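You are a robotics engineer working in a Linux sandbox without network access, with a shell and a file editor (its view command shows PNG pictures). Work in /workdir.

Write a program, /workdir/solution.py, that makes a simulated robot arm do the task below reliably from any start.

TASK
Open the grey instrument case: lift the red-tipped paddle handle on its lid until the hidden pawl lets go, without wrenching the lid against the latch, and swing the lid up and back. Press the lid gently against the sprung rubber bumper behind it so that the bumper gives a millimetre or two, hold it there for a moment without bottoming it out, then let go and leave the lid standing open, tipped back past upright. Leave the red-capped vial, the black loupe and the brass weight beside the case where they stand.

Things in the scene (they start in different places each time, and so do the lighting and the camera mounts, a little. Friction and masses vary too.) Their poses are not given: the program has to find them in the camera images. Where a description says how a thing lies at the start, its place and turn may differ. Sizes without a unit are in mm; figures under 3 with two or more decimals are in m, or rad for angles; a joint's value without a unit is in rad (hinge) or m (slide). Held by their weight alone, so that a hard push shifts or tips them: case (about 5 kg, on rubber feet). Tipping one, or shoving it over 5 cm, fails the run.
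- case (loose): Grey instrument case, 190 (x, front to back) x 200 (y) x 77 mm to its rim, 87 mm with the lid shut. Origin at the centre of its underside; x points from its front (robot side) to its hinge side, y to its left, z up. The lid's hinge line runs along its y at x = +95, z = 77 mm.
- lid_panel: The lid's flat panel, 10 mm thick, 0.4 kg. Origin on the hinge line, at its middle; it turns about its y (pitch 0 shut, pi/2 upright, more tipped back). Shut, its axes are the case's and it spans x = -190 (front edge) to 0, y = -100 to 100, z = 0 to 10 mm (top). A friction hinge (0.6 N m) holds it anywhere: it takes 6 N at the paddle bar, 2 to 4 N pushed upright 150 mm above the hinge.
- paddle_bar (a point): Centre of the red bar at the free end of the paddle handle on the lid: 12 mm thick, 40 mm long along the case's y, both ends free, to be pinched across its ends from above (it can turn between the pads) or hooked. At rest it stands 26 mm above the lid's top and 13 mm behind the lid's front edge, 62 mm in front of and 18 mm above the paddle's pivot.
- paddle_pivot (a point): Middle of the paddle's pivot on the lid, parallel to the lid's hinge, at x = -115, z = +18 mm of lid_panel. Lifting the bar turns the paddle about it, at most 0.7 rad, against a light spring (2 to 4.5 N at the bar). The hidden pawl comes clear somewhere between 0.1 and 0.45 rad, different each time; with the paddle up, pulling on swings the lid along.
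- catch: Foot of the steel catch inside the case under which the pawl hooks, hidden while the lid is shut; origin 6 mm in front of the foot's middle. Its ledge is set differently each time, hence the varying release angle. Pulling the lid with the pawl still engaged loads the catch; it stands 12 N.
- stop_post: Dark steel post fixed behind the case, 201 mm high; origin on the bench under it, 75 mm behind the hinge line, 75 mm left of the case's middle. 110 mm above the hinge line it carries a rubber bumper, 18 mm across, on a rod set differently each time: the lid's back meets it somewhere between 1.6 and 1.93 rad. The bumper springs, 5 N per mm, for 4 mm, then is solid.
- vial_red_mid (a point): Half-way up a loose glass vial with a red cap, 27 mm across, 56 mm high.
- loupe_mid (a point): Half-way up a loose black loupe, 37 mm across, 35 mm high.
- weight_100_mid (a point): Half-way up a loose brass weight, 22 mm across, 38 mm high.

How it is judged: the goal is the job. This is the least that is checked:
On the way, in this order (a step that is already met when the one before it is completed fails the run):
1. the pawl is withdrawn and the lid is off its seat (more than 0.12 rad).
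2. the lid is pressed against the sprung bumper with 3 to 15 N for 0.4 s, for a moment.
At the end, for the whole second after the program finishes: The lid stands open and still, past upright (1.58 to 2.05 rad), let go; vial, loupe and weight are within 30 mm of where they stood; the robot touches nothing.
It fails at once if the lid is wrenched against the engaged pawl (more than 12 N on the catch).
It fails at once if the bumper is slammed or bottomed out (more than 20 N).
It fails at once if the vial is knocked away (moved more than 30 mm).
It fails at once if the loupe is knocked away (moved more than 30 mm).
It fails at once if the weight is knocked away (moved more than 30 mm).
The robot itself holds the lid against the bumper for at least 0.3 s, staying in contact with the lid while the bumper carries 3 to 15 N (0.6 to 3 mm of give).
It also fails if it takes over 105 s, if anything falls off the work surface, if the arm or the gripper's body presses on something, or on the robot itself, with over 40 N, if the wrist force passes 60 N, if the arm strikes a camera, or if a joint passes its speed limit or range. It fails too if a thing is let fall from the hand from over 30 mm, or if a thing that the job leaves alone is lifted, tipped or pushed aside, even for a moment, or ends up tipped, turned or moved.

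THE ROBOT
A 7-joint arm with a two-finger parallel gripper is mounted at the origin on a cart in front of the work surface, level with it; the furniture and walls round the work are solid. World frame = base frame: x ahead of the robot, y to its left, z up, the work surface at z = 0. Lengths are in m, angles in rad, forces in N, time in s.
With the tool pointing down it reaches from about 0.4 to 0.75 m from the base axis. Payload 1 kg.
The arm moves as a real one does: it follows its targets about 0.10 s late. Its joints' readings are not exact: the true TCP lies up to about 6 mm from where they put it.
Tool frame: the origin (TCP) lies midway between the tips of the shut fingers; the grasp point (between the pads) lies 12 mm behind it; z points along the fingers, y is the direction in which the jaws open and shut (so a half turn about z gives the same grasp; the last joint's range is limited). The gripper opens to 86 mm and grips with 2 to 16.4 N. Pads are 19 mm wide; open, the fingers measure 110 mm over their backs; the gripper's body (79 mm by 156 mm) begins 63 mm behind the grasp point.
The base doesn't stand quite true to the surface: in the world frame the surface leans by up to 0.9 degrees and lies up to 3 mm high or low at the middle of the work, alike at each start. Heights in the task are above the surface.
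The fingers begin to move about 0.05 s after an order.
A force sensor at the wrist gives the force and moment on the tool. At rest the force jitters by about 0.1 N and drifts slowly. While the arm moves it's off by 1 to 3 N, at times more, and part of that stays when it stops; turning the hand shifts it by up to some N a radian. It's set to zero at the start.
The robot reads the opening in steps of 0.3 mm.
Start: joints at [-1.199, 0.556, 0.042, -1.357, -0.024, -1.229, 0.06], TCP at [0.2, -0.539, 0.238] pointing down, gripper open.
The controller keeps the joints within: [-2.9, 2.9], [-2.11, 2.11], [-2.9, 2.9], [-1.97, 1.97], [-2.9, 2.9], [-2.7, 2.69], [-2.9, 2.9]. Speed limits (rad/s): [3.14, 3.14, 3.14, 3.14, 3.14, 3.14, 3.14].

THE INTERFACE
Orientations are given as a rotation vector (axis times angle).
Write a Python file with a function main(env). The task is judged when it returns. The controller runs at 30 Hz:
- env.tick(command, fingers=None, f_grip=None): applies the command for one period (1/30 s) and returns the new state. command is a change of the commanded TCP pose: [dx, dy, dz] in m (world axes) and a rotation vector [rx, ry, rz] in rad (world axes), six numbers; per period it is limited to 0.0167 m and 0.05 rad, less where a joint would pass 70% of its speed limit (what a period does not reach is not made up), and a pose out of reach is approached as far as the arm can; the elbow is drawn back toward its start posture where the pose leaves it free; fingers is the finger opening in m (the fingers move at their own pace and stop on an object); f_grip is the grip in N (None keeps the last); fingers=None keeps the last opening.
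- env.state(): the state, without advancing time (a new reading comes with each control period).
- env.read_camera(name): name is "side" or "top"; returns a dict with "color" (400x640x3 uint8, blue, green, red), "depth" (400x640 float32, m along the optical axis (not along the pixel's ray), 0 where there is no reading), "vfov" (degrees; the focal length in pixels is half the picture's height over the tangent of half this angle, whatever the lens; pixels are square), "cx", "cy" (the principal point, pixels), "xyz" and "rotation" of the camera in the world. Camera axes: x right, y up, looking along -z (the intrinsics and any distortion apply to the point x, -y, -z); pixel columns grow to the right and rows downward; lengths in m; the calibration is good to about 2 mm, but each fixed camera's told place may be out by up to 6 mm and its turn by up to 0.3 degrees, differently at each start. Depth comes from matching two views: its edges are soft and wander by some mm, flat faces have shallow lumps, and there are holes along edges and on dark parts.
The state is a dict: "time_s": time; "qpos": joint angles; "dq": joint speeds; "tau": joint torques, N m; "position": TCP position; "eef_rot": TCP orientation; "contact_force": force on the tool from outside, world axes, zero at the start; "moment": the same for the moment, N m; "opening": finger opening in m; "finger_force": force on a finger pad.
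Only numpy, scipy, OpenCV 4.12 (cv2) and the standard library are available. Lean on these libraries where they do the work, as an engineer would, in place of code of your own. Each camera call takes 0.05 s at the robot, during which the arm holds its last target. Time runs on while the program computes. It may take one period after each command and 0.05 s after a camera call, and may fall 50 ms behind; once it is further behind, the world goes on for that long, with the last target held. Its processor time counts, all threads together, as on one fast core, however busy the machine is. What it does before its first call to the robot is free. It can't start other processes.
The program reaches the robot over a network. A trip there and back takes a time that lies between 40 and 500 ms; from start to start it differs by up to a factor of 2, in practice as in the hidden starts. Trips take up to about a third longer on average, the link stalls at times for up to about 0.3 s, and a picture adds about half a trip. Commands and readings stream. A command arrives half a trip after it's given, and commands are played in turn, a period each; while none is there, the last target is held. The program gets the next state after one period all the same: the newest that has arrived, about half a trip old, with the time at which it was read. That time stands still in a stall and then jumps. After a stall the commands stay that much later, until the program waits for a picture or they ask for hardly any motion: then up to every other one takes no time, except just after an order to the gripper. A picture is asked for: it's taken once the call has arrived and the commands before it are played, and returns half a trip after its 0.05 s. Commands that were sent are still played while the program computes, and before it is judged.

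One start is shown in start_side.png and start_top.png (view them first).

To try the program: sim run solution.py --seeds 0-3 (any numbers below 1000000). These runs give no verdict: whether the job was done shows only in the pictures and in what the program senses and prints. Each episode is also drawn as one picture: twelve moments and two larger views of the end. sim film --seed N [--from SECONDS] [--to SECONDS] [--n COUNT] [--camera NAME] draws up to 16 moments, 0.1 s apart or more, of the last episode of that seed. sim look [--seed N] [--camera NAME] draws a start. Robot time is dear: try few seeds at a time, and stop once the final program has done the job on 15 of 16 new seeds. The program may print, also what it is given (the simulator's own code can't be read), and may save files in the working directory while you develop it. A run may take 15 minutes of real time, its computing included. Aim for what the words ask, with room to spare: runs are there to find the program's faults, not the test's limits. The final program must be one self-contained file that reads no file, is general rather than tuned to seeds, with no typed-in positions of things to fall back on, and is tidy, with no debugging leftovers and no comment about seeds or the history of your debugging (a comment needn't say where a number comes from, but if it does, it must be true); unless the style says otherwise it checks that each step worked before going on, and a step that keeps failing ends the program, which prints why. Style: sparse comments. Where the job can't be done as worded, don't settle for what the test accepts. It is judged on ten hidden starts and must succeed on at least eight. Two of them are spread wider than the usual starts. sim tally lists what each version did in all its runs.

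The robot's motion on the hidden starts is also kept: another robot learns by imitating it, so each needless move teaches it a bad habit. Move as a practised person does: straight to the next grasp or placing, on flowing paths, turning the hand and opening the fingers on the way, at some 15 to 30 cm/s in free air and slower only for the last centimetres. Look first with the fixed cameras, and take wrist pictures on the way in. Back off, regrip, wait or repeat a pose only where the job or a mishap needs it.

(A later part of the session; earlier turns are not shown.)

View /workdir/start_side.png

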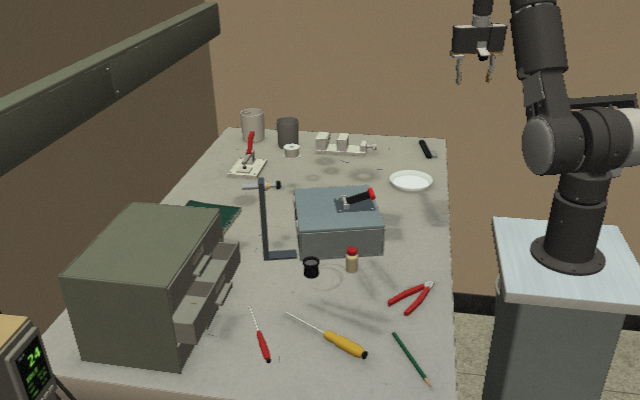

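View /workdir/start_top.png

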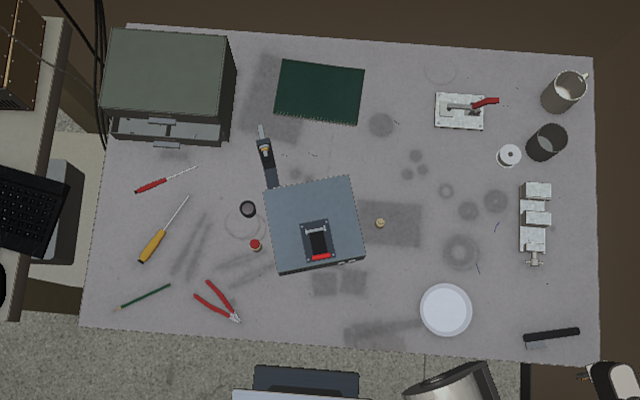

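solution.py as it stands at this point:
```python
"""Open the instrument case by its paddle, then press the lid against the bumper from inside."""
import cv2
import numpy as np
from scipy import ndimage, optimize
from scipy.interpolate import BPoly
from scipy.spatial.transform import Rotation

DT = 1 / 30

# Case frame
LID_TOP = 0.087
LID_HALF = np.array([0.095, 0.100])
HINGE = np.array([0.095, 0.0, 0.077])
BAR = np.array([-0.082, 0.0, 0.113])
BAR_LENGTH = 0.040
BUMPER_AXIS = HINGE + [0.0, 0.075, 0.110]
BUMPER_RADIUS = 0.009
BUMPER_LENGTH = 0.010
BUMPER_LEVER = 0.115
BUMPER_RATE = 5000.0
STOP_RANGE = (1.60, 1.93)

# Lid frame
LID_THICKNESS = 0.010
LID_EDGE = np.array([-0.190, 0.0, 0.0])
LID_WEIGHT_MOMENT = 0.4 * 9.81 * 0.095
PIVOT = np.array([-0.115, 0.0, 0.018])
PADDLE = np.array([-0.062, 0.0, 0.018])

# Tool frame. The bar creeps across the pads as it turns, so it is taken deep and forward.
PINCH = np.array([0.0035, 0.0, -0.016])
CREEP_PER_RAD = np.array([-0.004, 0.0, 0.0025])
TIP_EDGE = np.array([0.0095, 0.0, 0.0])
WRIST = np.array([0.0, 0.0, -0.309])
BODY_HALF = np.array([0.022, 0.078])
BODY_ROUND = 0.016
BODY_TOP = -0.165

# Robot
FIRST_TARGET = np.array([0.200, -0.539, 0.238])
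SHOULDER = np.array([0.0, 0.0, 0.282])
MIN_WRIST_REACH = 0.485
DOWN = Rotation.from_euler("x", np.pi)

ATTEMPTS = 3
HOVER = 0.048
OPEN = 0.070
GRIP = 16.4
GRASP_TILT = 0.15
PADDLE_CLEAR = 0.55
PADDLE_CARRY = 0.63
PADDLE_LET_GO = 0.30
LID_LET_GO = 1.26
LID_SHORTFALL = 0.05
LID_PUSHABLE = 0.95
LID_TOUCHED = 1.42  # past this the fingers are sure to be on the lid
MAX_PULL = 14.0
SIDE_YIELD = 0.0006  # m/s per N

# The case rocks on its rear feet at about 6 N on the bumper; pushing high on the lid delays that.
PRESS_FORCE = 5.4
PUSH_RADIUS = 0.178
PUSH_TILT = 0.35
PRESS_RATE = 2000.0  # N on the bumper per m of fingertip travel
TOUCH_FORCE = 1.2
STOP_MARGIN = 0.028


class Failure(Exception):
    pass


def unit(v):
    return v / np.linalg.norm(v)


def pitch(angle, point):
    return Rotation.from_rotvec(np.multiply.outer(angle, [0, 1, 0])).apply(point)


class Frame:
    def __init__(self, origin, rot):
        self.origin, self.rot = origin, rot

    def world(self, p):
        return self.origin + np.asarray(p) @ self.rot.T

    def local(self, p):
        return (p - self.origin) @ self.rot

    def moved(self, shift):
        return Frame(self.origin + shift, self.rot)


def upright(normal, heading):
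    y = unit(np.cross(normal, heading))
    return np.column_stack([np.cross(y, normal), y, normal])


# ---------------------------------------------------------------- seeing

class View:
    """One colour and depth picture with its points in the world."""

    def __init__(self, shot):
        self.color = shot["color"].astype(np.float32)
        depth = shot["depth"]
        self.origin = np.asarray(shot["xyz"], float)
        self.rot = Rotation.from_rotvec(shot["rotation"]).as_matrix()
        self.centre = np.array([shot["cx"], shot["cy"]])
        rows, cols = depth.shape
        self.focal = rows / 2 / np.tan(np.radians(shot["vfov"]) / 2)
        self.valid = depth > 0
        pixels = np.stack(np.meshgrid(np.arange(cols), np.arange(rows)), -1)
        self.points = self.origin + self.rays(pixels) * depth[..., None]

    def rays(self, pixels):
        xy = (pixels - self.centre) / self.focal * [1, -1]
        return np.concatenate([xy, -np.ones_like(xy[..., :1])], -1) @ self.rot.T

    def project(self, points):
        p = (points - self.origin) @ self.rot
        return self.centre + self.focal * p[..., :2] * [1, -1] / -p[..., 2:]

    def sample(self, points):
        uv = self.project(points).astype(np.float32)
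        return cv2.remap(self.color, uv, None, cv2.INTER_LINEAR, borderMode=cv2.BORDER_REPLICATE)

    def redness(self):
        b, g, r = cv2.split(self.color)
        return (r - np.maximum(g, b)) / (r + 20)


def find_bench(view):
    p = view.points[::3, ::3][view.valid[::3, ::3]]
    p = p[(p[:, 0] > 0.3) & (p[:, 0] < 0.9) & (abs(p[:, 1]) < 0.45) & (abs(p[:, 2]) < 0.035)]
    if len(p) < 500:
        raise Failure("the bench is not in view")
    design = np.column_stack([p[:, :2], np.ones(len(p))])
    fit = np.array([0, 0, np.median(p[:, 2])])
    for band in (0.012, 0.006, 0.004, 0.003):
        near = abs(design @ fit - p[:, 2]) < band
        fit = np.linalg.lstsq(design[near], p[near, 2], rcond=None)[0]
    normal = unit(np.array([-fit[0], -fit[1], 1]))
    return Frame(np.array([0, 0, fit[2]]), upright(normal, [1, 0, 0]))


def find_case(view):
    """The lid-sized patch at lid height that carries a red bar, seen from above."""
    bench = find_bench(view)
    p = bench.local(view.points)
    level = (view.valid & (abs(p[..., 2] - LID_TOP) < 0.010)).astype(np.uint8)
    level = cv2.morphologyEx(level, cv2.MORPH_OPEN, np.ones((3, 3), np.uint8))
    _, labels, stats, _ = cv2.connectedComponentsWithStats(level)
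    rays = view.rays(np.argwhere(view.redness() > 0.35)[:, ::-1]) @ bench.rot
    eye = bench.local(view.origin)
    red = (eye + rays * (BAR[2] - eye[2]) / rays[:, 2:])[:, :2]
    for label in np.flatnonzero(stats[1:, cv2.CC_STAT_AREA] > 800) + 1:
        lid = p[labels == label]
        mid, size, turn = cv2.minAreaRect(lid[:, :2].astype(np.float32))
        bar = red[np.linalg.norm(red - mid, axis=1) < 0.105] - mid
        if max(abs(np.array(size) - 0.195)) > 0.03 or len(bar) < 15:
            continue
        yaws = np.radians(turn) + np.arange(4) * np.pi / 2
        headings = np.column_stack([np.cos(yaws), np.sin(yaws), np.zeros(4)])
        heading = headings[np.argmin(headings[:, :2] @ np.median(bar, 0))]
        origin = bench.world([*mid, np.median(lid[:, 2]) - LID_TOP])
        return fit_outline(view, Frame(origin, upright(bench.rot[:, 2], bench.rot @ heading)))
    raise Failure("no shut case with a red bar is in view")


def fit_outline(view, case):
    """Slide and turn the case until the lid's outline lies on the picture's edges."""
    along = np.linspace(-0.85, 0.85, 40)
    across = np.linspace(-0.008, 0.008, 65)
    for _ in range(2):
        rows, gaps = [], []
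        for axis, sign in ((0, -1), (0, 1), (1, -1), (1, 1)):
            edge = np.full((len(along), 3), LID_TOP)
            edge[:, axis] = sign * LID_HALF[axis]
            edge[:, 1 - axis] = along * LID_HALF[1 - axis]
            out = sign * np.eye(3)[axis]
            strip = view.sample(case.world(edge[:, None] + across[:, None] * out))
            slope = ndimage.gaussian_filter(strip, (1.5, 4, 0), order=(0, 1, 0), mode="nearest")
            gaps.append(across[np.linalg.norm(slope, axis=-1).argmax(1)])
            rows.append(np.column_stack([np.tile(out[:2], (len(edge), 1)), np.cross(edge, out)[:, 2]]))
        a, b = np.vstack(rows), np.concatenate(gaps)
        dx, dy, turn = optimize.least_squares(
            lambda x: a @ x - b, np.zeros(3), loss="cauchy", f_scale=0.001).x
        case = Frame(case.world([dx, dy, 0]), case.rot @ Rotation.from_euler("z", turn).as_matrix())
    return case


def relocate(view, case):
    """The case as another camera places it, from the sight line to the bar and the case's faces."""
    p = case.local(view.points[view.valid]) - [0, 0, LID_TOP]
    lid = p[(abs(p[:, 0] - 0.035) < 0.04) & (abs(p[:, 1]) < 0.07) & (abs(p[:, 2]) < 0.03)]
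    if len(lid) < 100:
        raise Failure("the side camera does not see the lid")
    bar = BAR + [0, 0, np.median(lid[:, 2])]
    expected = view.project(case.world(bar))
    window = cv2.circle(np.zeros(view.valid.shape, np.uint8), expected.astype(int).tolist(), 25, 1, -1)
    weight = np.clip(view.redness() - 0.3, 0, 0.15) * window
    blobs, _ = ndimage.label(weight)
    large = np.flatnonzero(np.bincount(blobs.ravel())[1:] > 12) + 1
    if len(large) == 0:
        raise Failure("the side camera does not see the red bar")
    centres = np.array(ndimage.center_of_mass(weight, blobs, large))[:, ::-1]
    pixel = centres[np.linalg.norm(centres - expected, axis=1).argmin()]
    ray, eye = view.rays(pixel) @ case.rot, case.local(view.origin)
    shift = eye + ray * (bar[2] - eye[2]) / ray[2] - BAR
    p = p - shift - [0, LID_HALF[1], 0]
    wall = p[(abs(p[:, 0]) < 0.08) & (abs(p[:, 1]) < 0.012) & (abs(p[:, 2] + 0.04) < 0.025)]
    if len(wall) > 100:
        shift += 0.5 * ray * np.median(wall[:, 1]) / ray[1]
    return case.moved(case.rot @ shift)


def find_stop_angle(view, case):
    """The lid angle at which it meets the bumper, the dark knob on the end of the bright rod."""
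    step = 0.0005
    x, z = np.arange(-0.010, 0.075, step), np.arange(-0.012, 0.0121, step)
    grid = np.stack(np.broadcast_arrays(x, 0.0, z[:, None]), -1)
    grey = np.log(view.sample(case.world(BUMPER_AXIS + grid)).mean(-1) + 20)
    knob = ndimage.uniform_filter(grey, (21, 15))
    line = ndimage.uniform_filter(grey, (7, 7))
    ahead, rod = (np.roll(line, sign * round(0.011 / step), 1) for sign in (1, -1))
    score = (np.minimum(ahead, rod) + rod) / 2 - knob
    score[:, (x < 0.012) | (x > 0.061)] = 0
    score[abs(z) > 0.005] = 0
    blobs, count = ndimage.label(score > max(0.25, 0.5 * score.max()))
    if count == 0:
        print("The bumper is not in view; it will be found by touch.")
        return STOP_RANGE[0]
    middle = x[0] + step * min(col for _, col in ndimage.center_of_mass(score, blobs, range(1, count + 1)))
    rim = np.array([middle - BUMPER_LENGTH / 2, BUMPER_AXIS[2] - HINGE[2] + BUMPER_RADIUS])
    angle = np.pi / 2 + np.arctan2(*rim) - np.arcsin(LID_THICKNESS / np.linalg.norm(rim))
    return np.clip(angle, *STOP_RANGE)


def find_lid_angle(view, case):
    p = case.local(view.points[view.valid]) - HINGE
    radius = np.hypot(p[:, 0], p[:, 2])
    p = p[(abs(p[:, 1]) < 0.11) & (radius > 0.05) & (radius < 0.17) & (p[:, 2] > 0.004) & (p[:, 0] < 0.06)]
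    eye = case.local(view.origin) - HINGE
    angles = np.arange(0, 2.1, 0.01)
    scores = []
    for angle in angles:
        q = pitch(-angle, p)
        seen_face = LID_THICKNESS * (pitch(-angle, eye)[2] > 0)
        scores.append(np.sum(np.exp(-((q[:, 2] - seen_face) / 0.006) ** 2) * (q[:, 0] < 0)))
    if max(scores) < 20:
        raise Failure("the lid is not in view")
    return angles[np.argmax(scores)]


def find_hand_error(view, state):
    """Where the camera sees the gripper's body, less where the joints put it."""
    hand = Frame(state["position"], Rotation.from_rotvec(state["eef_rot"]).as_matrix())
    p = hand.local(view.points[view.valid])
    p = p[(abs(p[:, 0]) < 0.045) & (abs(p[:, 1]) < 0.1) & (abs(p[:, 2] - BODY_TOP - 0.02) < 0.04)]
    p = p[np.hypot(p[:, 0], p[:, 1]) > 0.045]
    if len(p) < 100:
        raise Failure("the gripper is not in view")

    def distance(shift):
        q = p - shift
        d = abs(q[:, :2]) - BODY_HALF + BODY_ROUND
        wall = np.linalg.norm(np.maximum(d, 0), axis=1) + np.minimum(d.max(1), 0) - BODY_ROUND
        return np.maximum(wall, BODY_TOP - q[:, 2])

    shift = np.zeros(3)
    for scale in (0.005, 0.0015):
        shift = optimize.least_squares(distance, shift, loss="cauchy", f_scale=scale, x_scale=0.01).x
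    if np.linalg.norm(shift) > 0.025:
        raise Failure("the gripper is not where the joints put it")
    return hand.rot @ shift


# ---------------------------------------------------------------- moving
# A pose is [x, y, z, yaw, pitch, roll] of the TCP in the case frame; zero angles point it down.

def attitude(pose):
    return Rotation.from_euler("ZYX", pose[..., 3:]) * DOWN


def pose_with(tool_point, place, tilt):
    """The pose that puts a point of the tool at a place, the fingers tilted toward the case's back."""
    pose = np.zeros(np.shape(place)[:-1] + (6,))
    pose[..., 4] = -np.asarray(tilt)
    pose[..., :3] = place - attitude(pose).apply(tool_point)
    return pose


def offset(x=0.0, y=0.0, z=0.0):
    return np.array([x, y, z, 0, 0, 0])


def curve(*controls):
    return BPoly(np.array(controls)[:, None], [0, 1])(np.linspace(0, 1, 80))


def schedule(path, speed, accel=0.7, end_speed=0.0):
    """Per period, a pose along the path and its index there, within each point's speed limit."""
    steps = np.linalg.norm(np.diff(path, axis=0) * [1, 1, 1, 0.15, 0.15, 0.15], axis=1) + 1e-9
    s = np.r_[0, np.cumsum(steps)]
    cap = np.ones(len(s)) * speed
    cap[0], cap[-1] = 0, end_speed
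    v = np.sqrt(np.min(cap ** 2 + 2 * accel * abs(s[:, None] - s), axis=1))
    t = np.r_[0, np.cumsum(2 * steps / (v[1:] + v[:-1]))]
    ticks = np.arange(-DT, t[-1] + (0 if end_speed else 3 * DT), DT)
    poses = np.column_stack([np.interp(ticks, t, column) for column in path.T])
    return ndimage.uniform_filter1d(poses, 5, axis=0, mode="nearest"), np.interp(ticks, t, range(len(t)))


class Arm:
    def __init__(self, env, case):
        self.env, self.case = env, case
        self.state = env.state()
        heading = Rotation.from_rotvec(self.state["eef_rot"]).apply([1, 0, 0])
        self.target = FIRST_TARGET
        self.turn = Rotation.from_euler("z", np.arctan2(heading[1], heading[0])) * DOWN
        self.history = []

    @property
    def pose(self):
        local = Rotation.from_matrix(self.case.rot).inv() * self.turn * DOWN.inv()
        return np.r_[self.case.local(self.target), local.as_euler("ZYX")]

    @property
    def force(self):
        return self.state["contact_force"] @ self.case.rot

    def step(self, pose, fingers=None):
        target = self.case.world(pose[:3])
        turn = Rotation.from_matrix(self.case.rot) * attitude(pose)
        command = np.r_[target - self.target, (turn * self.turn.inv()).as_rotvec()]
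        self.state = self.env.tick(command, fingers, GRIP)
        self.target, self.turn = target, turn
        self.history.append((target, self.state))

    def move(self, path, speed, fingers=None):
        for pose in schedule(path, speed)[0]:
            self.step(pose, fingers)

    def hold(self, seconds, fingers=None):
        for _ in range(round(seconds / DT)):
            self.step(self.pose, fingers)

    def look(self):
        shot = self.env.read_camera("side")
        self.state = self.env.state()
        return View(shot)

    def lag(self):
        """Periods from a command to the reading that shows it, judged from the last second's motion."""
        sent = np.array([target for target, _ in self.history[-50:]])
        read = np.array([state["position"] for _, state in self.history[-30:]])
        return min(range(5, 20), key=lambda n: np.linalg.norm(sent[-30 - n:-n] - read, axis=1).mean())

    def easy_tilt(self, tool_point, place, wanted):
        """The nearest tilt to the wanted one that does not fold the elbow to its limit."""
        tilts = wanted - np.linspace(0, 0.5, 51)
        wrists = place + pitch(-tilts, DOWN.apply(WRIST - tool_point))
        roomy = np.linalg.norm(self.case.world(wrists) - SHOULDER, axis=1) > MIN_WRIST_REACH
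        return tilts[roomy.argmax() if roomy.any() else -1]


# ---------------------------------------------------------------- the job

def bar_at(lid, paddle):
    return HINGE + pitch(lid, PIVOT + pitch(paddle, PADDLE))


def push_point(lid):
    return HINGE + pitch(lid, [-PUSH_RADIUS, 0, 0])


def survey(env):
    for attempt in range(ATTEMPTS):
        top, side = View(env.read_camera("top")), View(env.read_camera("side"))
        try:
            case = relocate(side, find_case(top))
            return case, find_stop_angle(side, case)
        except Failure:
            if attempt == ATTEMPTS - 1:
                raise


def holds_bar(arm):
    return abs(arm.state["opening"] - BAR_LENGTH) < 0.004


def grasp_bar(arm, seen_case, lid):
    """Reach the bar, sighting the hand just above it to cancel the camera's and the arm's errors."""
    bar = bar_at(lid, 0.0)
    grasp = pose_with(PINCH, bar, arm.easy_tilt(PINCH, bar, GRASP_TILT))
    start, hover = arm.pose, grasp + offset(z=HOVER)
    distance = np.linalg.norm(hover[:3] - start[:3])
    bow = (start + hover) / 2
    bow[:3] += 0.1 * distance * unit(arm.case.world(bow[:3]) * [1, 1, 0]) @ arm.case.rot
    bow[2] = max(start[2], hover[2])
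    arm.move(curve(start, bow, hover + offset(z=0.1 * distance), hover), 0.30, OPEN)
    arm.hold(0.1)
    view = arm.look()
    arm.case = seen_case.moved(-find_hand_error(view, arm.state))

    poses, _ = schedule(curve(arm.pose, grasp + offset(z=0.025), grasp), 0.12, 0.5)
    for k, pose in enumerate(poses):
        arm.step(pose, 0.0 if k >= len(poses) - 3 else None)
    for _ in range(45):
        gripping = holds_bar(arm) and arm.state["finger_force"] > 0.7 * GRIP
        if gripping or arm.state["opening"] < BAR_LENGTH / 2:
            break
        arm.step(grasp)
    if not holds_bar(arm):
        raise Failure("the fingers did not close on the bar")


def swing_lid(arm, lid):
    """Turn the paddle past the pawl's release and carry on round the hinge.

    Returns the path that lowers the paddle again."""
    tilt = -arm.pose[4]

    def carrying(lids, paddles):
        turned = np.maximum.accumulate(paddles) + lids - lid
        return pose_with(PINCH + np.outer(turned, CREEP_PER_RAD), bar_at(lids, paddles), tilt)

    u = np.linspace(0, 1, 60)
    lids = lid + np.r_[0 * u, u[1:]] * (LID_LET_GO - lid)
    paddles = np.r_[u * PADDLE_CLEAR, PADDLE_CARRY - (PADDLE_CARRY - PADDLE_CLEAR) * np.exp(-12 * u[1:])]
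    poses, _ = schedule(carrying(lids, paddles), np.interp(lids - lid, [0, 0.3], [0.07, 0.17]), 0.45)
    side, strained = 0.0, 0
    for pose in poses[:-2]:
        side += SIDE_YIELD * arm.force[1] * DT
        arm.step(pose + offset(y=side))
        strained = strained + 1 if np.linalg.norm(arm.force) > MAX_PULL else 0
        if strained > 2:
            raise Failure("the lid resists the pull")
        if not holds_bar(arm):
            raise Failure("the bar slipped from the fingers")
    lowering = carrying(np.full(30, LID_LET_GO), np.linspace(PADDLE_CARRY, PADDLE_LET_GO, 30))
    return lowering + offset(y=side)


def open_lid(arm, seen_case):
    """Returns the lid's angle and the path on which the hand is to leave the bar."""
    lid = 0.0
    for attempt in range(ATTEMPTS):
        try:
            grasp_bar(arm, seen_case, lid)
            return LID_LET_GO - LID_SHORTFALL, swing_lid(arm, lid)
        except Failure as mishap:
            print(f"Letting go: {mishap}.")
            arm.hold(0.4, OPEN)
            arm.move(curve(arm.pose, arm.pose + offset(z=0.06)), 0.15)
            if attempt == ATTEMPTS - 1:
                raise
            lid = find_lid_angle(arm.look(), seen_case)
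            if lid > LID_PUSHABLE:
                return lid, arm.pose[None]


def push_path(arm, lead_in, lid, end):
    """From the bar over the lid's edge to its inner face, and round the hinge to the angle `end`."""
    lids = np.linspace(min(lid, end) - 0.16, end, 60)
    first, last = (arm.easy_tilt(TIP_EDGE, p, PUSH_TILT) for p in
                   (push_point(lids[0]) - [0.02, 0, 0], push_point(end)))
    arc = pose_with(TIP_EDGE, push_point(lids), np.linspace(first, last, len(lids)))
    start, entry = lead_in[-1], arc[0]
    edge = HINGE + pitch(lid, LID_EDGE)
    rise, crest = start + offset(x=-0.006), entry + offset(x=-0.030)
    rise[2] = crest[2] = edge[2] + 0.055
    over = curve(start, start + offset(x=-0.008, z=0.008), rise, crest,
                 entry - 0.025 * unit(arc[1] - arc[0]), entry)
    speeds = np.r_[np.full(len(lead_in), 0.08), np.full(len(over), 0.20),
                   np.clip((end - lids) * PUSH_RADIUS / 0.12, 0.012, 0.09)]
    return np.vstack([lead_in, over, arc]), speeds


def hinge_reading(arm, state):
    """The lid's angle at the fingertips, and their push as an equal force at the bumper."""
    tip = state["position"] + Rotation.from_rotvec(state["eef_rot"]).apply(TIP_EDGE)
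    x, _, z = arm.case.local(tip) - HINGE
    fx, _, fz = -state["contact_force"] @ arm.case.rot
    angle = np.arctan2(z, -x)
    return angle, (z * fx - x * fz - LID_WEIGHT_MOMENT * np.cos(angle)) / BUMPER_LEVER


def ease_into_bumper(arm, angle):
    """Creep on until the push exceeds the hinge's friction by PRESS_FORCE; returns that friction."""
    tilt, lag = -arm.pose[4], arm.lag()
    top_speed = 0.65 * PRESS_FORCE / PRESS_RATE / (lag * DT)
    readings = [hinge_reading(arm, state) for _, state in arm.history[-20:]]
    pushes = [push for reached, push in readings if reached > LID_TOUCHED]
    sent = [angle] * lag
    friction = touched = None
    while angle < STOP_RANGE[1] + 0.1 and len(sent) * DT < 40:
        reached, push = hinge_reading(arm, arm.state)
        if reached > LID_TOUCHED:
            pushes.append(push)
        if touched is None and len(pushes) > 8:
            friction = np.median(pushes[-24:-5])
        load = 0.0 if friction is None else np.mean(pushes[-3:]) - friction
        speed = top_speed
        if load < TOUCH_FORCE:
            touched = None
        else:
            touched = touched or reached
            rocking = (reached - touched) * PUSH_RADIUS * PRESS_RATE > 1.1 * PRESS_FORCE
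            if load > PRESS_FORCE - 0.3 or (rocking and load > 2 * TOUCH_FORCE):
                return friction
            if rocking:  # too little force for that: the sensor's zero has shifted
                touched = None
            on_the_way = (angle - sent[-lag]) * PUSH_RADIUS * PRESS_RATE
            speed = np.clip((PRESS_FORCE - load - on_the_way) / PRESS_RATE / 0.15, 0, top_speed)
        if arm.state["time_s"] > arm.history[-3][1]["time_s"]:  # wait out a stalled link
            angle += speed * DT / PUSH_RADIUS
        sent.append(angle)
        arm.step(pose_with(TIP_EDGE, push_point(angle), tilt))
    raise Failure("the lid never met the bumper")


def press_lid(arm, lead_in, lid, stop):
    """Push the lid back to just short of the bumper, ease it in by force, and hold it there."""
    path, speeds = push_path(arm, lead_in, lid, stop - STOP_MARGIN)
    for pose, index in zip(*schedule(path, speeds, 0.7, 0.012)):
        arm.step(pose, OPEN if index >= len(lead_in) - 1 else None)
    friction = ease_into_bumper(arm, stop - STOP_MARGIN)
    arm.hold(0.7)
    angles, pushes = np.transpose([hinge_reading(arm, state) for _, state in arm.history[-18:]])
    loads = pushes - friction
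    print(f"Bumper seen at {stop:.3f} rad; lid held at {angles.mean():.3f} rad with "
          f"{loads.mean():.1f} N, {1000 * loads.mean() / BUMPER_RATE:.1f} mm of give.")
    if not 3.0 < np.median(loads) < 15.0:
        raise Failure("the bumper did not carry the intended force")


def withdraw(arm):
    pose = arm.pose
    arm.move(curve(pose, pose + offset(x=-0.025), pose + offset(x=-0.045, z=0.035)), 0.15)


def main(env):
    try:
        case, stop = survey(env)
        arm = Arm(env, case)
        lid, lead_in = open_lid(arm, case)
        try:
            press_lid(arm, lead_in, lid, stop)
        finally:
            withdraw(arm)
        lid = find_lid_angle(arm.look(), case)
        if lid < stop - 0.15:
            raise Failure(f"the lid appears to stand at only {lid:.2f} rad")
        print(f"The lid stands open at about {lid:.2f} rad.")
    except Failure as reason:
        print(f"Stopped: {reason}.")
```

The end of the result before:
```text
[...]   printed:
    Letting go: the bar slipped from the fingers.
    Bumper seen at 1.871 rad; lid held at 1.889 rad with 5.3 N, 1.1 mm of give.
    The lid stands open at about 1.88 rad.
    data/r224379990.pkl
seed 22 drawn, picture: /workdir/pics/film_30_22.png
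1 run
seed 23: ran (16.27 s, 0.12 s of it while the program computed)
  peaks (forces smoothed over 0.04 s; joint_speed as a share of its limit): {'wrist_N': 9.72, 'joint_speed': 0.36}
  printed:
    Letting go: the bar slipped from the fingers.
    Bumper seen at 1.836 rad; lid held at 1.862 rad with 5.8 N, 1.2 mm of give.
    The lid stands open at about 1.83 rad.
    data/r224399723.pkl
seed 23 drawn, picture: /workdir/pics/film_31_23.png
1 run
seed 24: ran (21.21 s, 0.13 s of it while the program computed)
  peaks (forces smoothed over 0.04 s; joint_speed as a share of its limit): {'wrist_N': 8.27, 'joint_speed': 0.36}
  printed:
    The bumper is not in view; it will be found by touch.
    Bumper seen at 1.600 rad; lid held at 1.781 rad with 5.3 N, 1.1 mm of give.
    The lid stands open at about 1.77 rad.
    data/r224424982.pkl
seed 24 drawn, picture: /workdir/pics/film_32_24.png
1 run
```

```bash
cd /workdir; sed -i 's/Bumper seen at/Bumper expected at/' solution.py; sed -n '1,125p;300,600p' solution.py; awk 'length>112' solution.py; python3 -m pyflakes solution.py
```

```text
"""Open the instrument case by its paddle, then press the lid against the bumper from inside."""
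import cv2
import numpy as np
from scipy import ndimage, optimize
from scipy.interpolate import BPoly
from scipy.spatial.transform import Rotation

DT = 1 / 30

# Case frame
LID_TOP = 0.087
LID_HALF = np.array([0.095, 0.100])
HINGE = np.array([0.095, 0.0, 0.077])
BAR = np.array([-0.082, 0.0, 0.113])
BAR_LENGTH = 0.040
BUMPER_AXIS = HINGE + [0.0, 0.075, 0.110]
BUMPER_RADIUS = 0.009
BUMPER_LENGTH = 0.010
BUMPER_LEVER = 0.115
BUMPER_RATE = 5000.0
STOP_RANGE = (1.60, 1.93)

# Lid frame
LID_THICKNESS = 0.010
LID_EDGE = np.array([-0.190, 0.0, 0.0])
LID_WEIGHT_MOMENT = 0.4 * 9.81 * 0.095
PIVOT = np.array([-0.115, 0.0, 0.018])
PADDLE = np.array([-0.062, 0.0, 0.018])

# Tool frame. The bar creeps across the pads as it turns, so it is taken deep and forward.
PINCH = np.array([0.0035, 0.0, -0.016])
CREEP_PER_RAD = np.array([-0.004, 0.0, 0.0025])
TIP_EDGE = np.array([0.0095, 0.0, 0.0])
WRIST = np.array([0.0, 0.0, -0.309])
BODY_HALF = np.array([0.022, 0.078])
BODY_ROUND = 0.016
BODY_TOP = -0.165

# Robot
FIRST_TARGET = np.array([0.200, -0.539, 0.238])
SHOULDER = np.array([0.0, 0.0, 0.282])
MIN_WRIST_REACH = 0.485
DOWN = Rotation.from_euler("x", np.pi)

ATTEMPTS = 3
HOVER = 0.048
OPEN = 0.070
GRIP = 16.4
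GRASP_TILT = 0.15
PADDLE_CLEAR = 0.55
PADDLE_CARRY = 0.63
PADDLE_LET_GO = 0.30
LID_LET_GO = 1.26
LID_SHORTFALL = 0.05
LID_PUSHABLE = 0.95
LID_TOUCHED = 1.42  # past this the fingers are sure to be on the lid
MAX_PULL = 14.0
SIDE_YIELD = 0.0006  # m/s per N

# The case rocks on its rear feet at about 6 N on the bumper; pushing high on the lid delays that.
PRESS_FORCE = 5.4
PUSH_RADIUS = 0.178
PUSH_TILT = 0.35
PRESS_RATE = 2000.0  # N on the bumper per m of fingertip travel
TOUCH_FORCE = 1.2
STOP_MARGIN = 0.028


class Failure(Exception):
    pass


def unit(v):
    return v / np.linalg.norm(v)


def pitch(angle, point):
    return Rotation.from_rotvec(np.multiply.outer(angle, [0, 1, 0])).apply(point)


class Frame:
    def __init__(self, origin, rot):
        self.origin, self.rot = origin, rot

    def world(self, p):
        return self.origin + np.asarray(p) @ self.rot.T

    def local(self, p):
        return (p - self.origin) @ self.rot

    def moved(self, shift):
        return Frame(self.origin + shift, self.rot)


def upright(normal, heading):
    y = unit(np.cross(normal, heading))
    return np.column_stack([np.cross(y, normal), y, normal])


# ---------------------------------------------------------------- seeing

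class View:
    """One colour and depth picture with its points in the world."""

    def __init__(self, shot):
        self.color = shot["color"].astype(np.float32)
        depth = shot["depth"]
        self.origin = np.asarray(shot["xyz"], float)
        self.rot = Rotation.from_rotvec(shot["rotation"]).as_matrix()
        self.centre = np.array([shot["cx"], shot["cy"]])
        rows, cols = depth.shape
        self.focal = rows / 2 / np.tan(np.radians(shot["vfov"]) / 2)
        self.valid = depth > 0
        pixels = np.stack(np.meshgrid(np.arange(cols), np.arange(rows)), -1)
        self.points = self.origin + self.rays(pixels) * depth[..., None]

    def rays(self, pixels):
        xy = (pixels - self.centre) / self.focal * [1, -1]
        return np.concatenate([xy, -np.ones_like(xy[..., :1])], -1) @ self.rot.T

    def project(self, points):
        p = (points - self.origin) @ self.rot
        return self.centre + self.focal * p[..., :2] * [1, -1] / -p[..., 2:]

    def sample(self, points):
    return BPoly(np.array(controls)[:, None], [0, 1])(np.linspace(0, 1, 80))


def schedule(path, speed, accel=0.7, end_speed=0.0):
    """Per period, a pose along the path and its index there, within each point's speed limit."""
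    steps = np.linalg.norm(np.diff(path, axis=0) * [1, 1, 1, 0.15, 0.15, 0.15], axis=1) + 1e-9
    s = np.r_[0, np.cumsum(steps)]
    cap = np.ones(len(s)) * speed
    cap[0], cap[-1] = 0, end_speed
    v = np.sqrt(np.min(cap ** 2 + 2 * accel * abs(s[:, None] - s), axis=1))
    t = np.r_[0, np.cumsum(2 * steps / (v[1:] + v[:-1]))]
    ticks = np.arange(-DT, t[-1] + (0 if end_speed else 3 * DT), DT)
    poses = np.column_stack([np.interp(ticks, t, column) for column in path.T])
    return ndimage.uniform_filter1d(poses, 5, axis=0, mode="nearest"), np.interp(ticks, t, range(len(t)))


class Arm:
    def __init__(self, env, case):
        self.env, self.case = env, case
        self.state = env.state()
        heading = Rotation.from_rotvec(self.state["eef_rot"]).apply([1, 0, 0])
        self.target = FIRST_TARGET
        self.turn = Rotation.from_euler("z", np.arctan2(heading[1], heading[0])) * DOWN
        self.history = []

    @property
    def pose(self):
        local = Rotation.from_matrix(self.case.rot).inv() * self.turn * DOWN.inv()
        return np.r_[self.case.local(self.target), local.as_euler("ZYX")]

    @property
    def force(self):
        return self.state["contact_force"] @ self.case.rot

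    def step(self, pose, fingers=None):
        target = self.case.world(pose[:3])
        turn = Rotation.from_matrix(self.case.rot) * attitude(pose)
        command = np.r_[target - self.target, (turn * self.turn.inv()).as_rotvec()]
        self.state = self.env.tick(command, fingers, GRIP)
        self.target, self.turn = target, turn
        self.history.append((target, self.state))

    def move(self, path, speed, fingers=None):
        for pose in schedule(path, speed)[0]:
            self.step(pose, fingers)

    def hold(self, seconds, fingers=None):
        for _ in range(round(seconds / DT)):
            self.step(self.pose, fingers)

    def look(self):
        shot = self.env.read_camera("side")
        self.state = self.env.state()
        return View(shot)

    def lag(self):
        """Periods from a command to the reading that shows it, judged from the last second's motion."""
        sent = np.array([target for target, _ in self.history[-50:]])
        read = np.array([state["position"] for _, state in self.history[-30:]])
        return min(range(5, 20), key=lambda n: np.linalg.norm(sent[-30 - n:-n] - read, axis=1).mean())

    def easy_tilt(self, tool_point, place, wanted):
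        """The nearest tilt to the wanted one that does not fold the elbow to its limit."""
        tilts = wanted - np.linspace(0, 0.5, 51)
        wrists = place + pitch(-tilts, DOWN.apply(WRIST - tool_point))
        roomy = np.linalg.norm(self.case.world(wrists) - SHOULDER, axis=1) > MIN_WRIST_REACH
        return tilts[roomy.argmax() if roomy.any() else -1]


# ---------------------------------------------------------------- the job

def bar_at(lid, paddle):
    return HINGE + pitch(lid, PIVOT + pitch(paddle, PADDLE))


def push_point(lid):
    return HINGE + pitch(lid, [-PUSH_RADIUS, 0, 0])


def survey(env):
    for attempt in range(ATTEMPTS):
        top, side = View(env.read_camera("top")), View(env.read_camera("side"))
        try:
            case = relocate(side, find_case(top))
            return case, find_stop_angle(side, case)
        except Failure:
            if attempt == ATTEMPTS - 1:
                raise


def holds_bar(arm):
    return abs(arm.state["opening"] - BAR_LENGTH) < 0.004


def grasp_bar(arm, seen_case, lid):
    """Reach the bar, sighting the hand just above it to cancel the camera's and the arm's errors."""
    bar = bar_at(lid, 0.0)
    grasp = pose_with(PINCH, bar, arm.easy_tilt(PINCH, bar, GRASP_TILT))
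    start, hover = arm.pose, grasp + offset(z=HOVER)
    distance = np.linalg.norm(hover[:3] - start[:3])
    bow = (start + hover) / 2
    bow[:3] += 0.1 * distance * unit(arm.case.world(bow[:3]) * [1, 1, 0]) @ arm.case.rot
    bow[2] = max(start[2], hover[2])
    arm.move(curve(start, bow, hover + offset(z=0.1 * distance), hover), 0.30, OPEN)
    arm.hold(0.1)
    view = arm.look()
    arm.case = seen_case.moved(-find_hand_error(view, arm.state))

    poses, _ = schedule(curve(arm.pose, grasp + offset(z=0.025), grasp), 0.12, 0.5)
    for k, pose in enumerate(poses):
        arm.step(pose, 0.0 if k >= len(poses) - 3 else None)
    for _ in range(45):
        gripping = holds_bar(arm) and arm.state["finger_force"] > 0.7 * GRIP
        if gripping or arm.state["opening"] < BAR_LENGTH / 2:
            break
        arm.step(grasp)
    if not holds_bar(arm):
        raise Failure("the fingers did not close on the bar")


def swing_lid(arm, lid):
    """Turn the paddle past the pawl's release and carry on round the hinge.

    Returns the path that lowers the paddle again."""
    tilt = -arm.pose[4]

    def carrying(lids, paddles):
        turned = np.maximum.accumulate(paddles) + lids - lid
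        return pose_with(PINCH + np.outer(turned, CREEP_PER_RAD), bar_at(lids, paddles), tilt)

    u = np.linspace(0, 1, 60)
    lids = lid + np.r_[0 * u, u[1:]] * (LID_LET_GO - lid)
    paddles = np.r_[u * PADDLE_CLEAR, PADDLE_CARRY - (PADDLE_CARRY - PADDLE_CLEAR) * np.exp(-12 * u[1:])]
    poses, _ = schedule(carrying(lids, paddles), np.interp(lids - lid, [0, 0.3], [0.07, 0.17]), 0.45)
    side, strained = 0.0, 0
    for pose in poses[:-2]:
        side += SIDE_YIELD * arm.force[1] * DT
        arm.step(pose + offset(y=side))
        strained = strained + 1 if np.linalg.norm(arm.force) > MAX_PULL else 0
        if strained > 2:
            raise Failure("the lid resists the pull")
        if not holds_bar(arm):
            raise Failure("the bar slipped from the fingers")
    lowering = carrying(np.full(30, LID_LET_GO), np.linspace(PADDLE_CARRY, PADDLE_LET_GO, 30))
    return lowering + offset(y=side)


def open_lid(arm, seen_case):
    """Returns the lid's angle and the path on which the hand is to leave the bar."""
    lid = 0.0
    for attempt in range(ATTEMPTS):
        try:
            grasp_bar(arm, seen_case, lid)
            return LID_LET_GO - LID_SHORTFALL, swing_lid(arm, lid)
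        except Failure as mishap:
            print(f"Letting go: {mishap}.")
            arm.hold(0.4, OPEN)
            arm.move(curve(arm.pose, arm.pose + offset(z=0.06)), 0.15)
            if attempt == ATTEMPTS - 1:
                raise
            lid = find_lid_angle(arm.look(), seen_case)
            if lid > LID_PUSHABLE:
                return lid, arm.pose[None]


def push_path(arm, lead_in, lid, end):
    """From the bar over the lid's edge to its inner face, and round the hinge to the angle `end`."""
    lids = np.linspace(min(lid, end) - 0.16, end, 60)
    first, last = (arm.easy_tilt(TIP_EDGE, p, PUSH_TILT) for p in
                   (push_point(lids[0]) - [0.02, 0, 0], push_point(end)))
    arc = pose_with(TIP_EDGE, push_point(lids), np.linspace(first, last, len(lids)))
    start, entry = lead_in[-1], arc[0]
    edge = HINGE + pitch(lid, LID_EDGE)
    rise, crest = start + offset(x=-0.006), entry + offset(x=-0.030)
    rise[2] = crest[2] = edge[2] + 0.055
    over = curve(start, start + offset(x=-0.008, z=0.008), rise, crest,
                 entry - 0.025 * unit(arc[1] - arc[0]), entry)
    speeds = np.r_[np.full(len(lead_in), 0.08), np.full(len(over), 0.20),
                   np.clip((end - lids) * PUSH_RADIUS / 0.12, 0.012, 0.09)]
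    return np.vstack([lead_in, over, arc]), speeds


def hinge_reading(arm, state):
    """The lid's angle at the fingertips, and their push as an equal force at the bumper."""
    tip = state["position"] + Rotation.from_rotvec(state["eef_rot"]).apply(TIP_EDGE)
    x, _, z = arm.case.local(tip) - HINGE
    fx, _, fz = -state["contact_force"] @ arm.case.rot
    angle = np.arctan2(z, -x)
    return angle, (z * fx - x * fz - LID_WEIGHT_MOMENT * np.cos(angle)) / BUMPER_LEVER


def ease_into_bumper(arm, angle):
    """Creep on until the push exceeds the hinge's friction by PRESS_FORCE; returns that friction."""
    tilt, lag = -arm.pose[4], arm.lag()
    top_speed = 0.65 * PRESS_FORCE / PRESS_RATE / (lag * DT)
    readings = [hinge_reading(arm, state) for _, state in arm.history[-20:]]
    pushes = [push for reached, push in readings if reached > LID_TOUCHED]
    sent = [angle] * lag
    friction = touched = None
    while angle < STOP_RANGE[1] + 0.1 and len(sent) * DT < 40:
        reached, push = hinge_reading(arm, arm.state)
        if reached > LID_TOUCHED:
            pushes.append(push)
        if touched is None and len(pushes) > 8:
            friction = np.median(pushes[-24:-5])
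        load = 0.0 if friction is None else np.mean(pushes[-3:]) - friction
        speed = top_speed
        if load < TOUCH_FORCE:
            touched = None
        else:
            touched = touched or reached
            rocking = (reached - touched) * PUSH_RADIUS * PRESS_RATE > 1.1 * PRESS_FORCE
            if load > PRESS_FORCE - 0.3 or (rocking and load > 2 * TOUCH_FORCE):
                return friction
            if rocking:  # too little force for that: the sensor's zero has shifted
                touched = None
            on_the_way = (angle - sent[-lag]) * PUSH_RADIUS * PRESS_RATE
            speed = np.clip((PRESS_FORCE - load - on_the_way) / PRESS_RATE / 0.15, 0, top_speed)
        if arm.state["time_s"] > arm.history[-3][1]["time_s"]:  # wait out a stalled link
            angle += speed * DT / PUSH_RADIUS
        sent.append(angle)
        arm.step(pose_with(TIP_EDGE, push_point(angle), tilt))
    raise Failure("the lid never met the bumper")


def press_lid(arm, lead_in, lid, stop):
    """Push the lid back to just short of the bumper, ease it in by force, and hold it there."""
    path, speeds = push_path(arm, lead_in, lid, stop - STOP_MARGIN)
    for pose, index in zip(*schedule(path, speeds, 0.7, 0.012)):
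        arm.step(pose, OPEN if index >= len(lead_in) - 1 else None)
    friction = ease_into_bumper(arm, stop - STOP_MARGIN)
    arm.hold(0.7)
    angles, pushes = np.transpose([hinge_reading(arm, state) for _, state in arm.history[-18:]])
    loads = pushes - friction
    print(f"Bumper expected at {stop:.3f} rad; lid held at {angles.mean():.3f} rad with "
          f"{loads.mean():.1f} N, {1000 * loads.mean() / BUMPER_RATE:.1f} mm of give.")
    if not 3.0 < np.median(loads) < 15.0:
        raise Failure("the bumper did not carry the intended force")


def withdraw(arm):
    pose = arm.pose
    arm.move(curve(pose, pose + offset(x=-0.025), pose + offset(x=-0.045, z=0.035)), 0.15)


def main(env):
    try:
        case, stop = survey(env)
        arm = Arm(env, case)
        lid, lead_in = open_lid(arm, case)
        try:
            press_lid(arm, lead_in, lid, stop)
        finally:
            withdraw(arm)
        lid = find_lid_angle(arm.look(), case)
        if lid < stop - 0.15:
            raise Failure(f"the lid appears to stand at only {lid:.2f} rad")
        print(f"The lid stands open at about {lid:.2f} rad.")
    except Failure as reason:
        print(f"Stopped: {reason}.")
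```

```bash
cd /workdir; sed -i 's/^FIRST_TARGET = .*/&  # the start pose as commanded; the arm sags a little from it/' solution.py; sim run solution.py --seeds 100-107 | grep -v drawn; sim run solution.py --seeds 108-115 | grep -v drawn; ls -t pics | head -16 | xargs
```

```text
seed 100: ran (16.05 s, 0.05 s of it while the program computed)
  peaks (forces smoothed over 0.04 s; joint_speed as a share of its limit): {'wrist_N': 8.95, 'joint_speed': 0.37}
  printed:
    Bumper expected at 1.767 rad; lid held at 1.803 rad with 5.6 N, 1.1 mm of give.
    The lid stands open at about 1.77 rad.
seed 101: ran (16.9 s, 0.06 s of it while the program computed)
  peaks (forces smoothed over 0.04 s; joint_speed as a share of its limit): {'wrist_N': 8.58, 'joint_speed': 0.33}
  printed:
    Bumper expected at 1.849 rad; lid held at 1.875 rad with 5.6 N, 1.1 mm of give.
    The lid stands open at about 1.85 rad.
seed 102: ran (15.93 s)
  peaks (forces smoothed over 0.04 s; joint_speed as a share of its limit): {'wrist_N': 7.89, 'joint_speed': 0.33}
  printed:
    Bumper expected at 1.737 rad; lid held at 1.762 rad with 5.5 N, 1.1 mm of give.
    The lid stands open at about 1.77 rad.
seed 103: ran (14.12 s, 0.07 s of it while the program computed)
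  peaks (forces smoothed over 0.04 s; joint_speed as a share of its limit): {'wrist_N': 8.2, 'joint_speed': 0.26}
  printed:
    Bumper expected at 1.646 rad; lid held at 1.646 rad with 5.3 N, 1.1 mm of give.
    The lid stands open at about 1.67 rad.
seed 104: ran (14.57 s)
  peaks (forces smoothed over 0.04 s; joint_speed as a share of its limit): {'wrist_N': 8.6, 'joint_speed': 0.38}
  printed:
    Bumper expected at 1.811 rad; lid held at 1.841 rad with 6.0 N, 1.2 mm of give.
    The lid stands open at about 1.81 rad.
seed 105: ran (15.48 s, 0.05 s of it while the program computed)
  peaks (forces smoothed over 0.04 s; joint_speed as a share of its limit): {'wrist_N': 8.3, 'joint_speed': 0.37}
  printed:
    Bumper expected at 1.671 rad; lid held at 1.683 rad with 5.7 N, 1.1 mm of give.
    The lid stands open at about 1.66 rad.
seed 106: ran (15.55 s)
  peaks (forces smoothed over 0.04 s; joint_speed as a share of its limit): {'wrist_N': 8.84, 'joint_speed': 0.37}
  printed:
    Bumper expected at 1.656 rad; lid held at 1.674 rad with 5.5 N, 1.1 mm of give.
    The lid stands open at about 1.66 rad.
seed 107: ran (14.58 s)
  peaks (forces smoothed over 0.04 s; joint_speed as a share of its limit): {'wrist_N': 8.26, 'joint_speed': 0.36}
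  printed:
    Bumper expected at 1.622 rad; lid held at 1.642 rad with 5.4 N, 1.1 mm of give.
    The lid stands open at about 1.61 rad.
8 run
seed 108: ran (14.49 s)
  peaks (forces smoothed over 0.04 s; joint_speed as a share of its limit): {'wrist_N': 9.31, 'joint_speed': 0.37}
  printed:
    Bumper expected at 1.631 rad; lid held at 1.637 rad with 5.1 N, 1.0 mm of give.
    The lid stands open at about 1.63 rad.
seed 109: ran (15.59 s, 0.05 s of it while the program computed)
  peaks (forces smoothed over 0.04 s; joint_speed as a share of its limit): {'wrist_N': 8.72, 'joint_speed': 0.35}
  printed:
    Bumper expected at 1.662 rad; lid held at 1.690 rad with 5.3 N, 1.1 mm of give.
    The lid stands open at about 1.66 rad.
seed 110: ran (14.8 s)
  peaks (forces smoothed over 0.04 s; joint_speed as a share of its limit): {'wrist_N': 8.65, 'joint_speed': 0.36}
  printed:
    Bumper expected at 1.836 rad; lid held at 1.868 rad with 5.4 N, 1.1 mm of give.
    The lid stands open at about 1.84 rad.
seed 111: ran (15.54 s, 0.06 s of it while the program computed)
  peaks (forces smoothed over 0.04 s; joint_speed as a share of its limit): {'wrist_N': 9.39, 'joint_speed': 0.29}
  printed:
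    Bumper expected at 1.639 rad; lid held at 1.651 rad with 5.5 N, 1.1 mm of give.
    The lid stands open at about 1.65 rad.
seed 112: ran (14.67 s)
  peaks (forces smoothed over 0.04 s; joint_speed as a share of its limit): {'wrist_N': 8.19, 'joint_speed': 0.37}
  printed:
    Bumper expected at 1.742 rad; lid held at 1.764 rad with 5.7 N, 1.1 mm of give.
    The lid stands open at about 1.73 rad.
seed 113: ran (15.88 s, 0.11 s of it while the program computed)
  peaks (forces smoothed over 0.04 s; joint_speed as a share of its limit): {'wrist_N': 8.31, 'joint_speed': 0.35}
  printed:
    Bumper expected at 1.867 rad; lid held at 1.880 rad with 5.3 N, 1.1 mm of give.
    The lid stands open at about 1.87 rad.
seed 114: ran (15.66 s)
  peaks (forces smoothed over 0.04 s; joint_speed as a share of its limit): {'wrist_N': 9.01, 'joint_speed': 0.36}
  printed:
    Bumper expected at 1.782 rad; lid held at 1.805 rad with 5.2 N, 1.0 mm of give.
    The lid stands open at about 1.79 rad.
seed 115: ran (14.51 s, 0.05 s of it while the program computed)
  peaks (forces smoothed over 0.04 s; joint_speed as a share of its limit): {'wrist_N': 8.98, 'joint_speed': 0.31}
  printed:
    Bumper expected at 1.640 rad; lid held at 1.666 rad with 5.2 N, 1.0 mm of give.
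    The lid stands open at about 1.66 rad.
8 run
film_48_115.png film_48_114.png film_48_113.png film_48_112.png film_48_111.png film_48_110.png film_48_109.png film_48_108.png film_40_107.png film_40_106.png film_40_105.png film_40_104.png film_40_103.png film_40_102.png film_40_101.png film_40_100.png
```

```bash
cd /workdir; python3 -c "
import cv2,glob,numpy as np
fs=sorted(glob.glob('pics/film_4[08]_1??.png'))
r=[cv2.resize(cv2.imread(f)[740:1060,760:1060],None,fx=1.4,fy=1.4) for f in fs]
cv2.imwrite('pics/b.png',np.vstack([np.hstack(r[i:i+4]) for i in range(0,16,4)]))"; sim tally | tail -20
```

View /workdir/pics/b.png

```text
version 1, probe.py: 8 runs, on seeds 0-6,8; peak wrist force 0 N, highest fall 0 mm, largest shift of a thing to be left alone 0 mm
version 2, probe2.py: 4 runs, on seeds 6-9; peak wrist force 1 N, highest fall 0 mm, largest shift of a thing to be left alone 0 mm
version 3, dev.py: 2 runs, on seeds 3,9; peak wrist force 9 N, highest fall 0 mm, largest shift of a thing to be left alone 0 mm
version 4, dev.py: 2 runs, on seeds 3,9; peak wrist force 10 N, highest fall 0 mm, largest shift of a thing to be left alone 0 mm
version 5, dev.py: 4 runs, on seeds 3,9-11; peak wrist force 9 N, highest fall 0 mm, largest shift of a thing to be left alone 0 mm
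version 6, dev.py: 8 runs, on seeds 12-19; peak wrist force 10 N, highest fall 0 mm, largest shift of a thing to be left alone 0 mm
version 7, f1.py: 1 runs, on seeds 21; peak wrist force 8 N, highest fall 0 mm, largest shift of a thing to be left alone 0 mm
version 8, f2.py: 1 runs, on seeds 22; peak wrist force 10 N, highest fall 0 mm, largest shift of a thing to be left alone 0 mm
version 9, f3.py: 1 runs, on seeds 23; peak wrist force 10 N, highest fall 0 mm, largest shift of a thing to be left alone 0 mm
version 10, f4.py: 1 runs, on seeds 24; peak wrist force 8 N, highest fall 0 mm, largest shift of a thing to be left alone 0 mm
version 11, solution.py as it stands: 16 runs, on seeds 100-115; peak wrist force 9 N, highest fall 0 mm, largest shift of a thing to be left alone 0 mm
```

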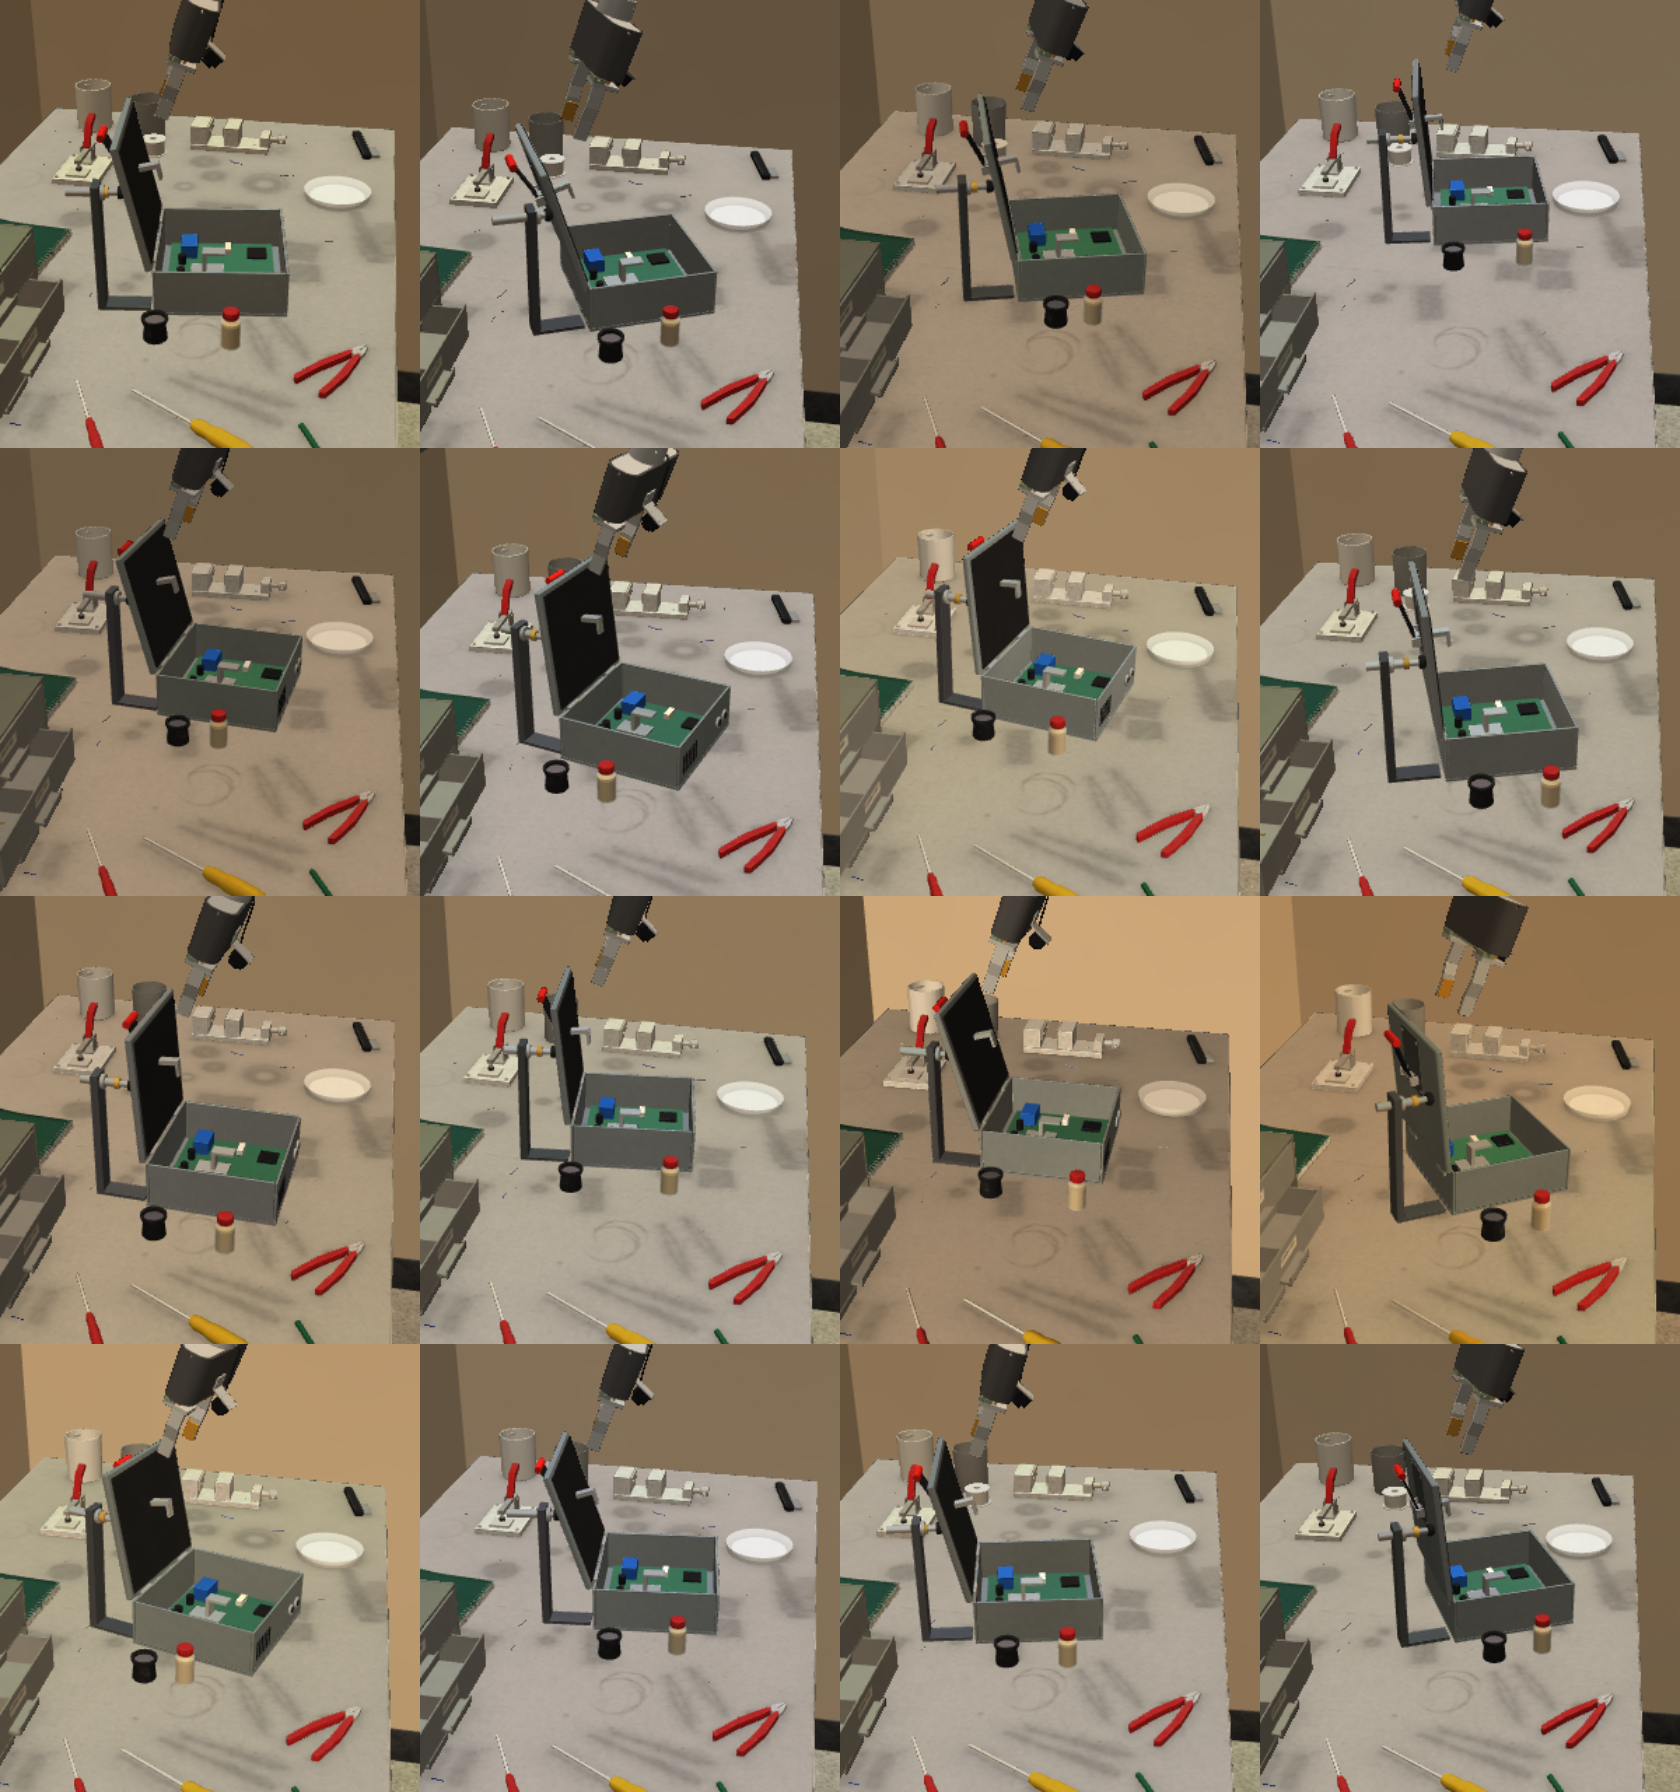

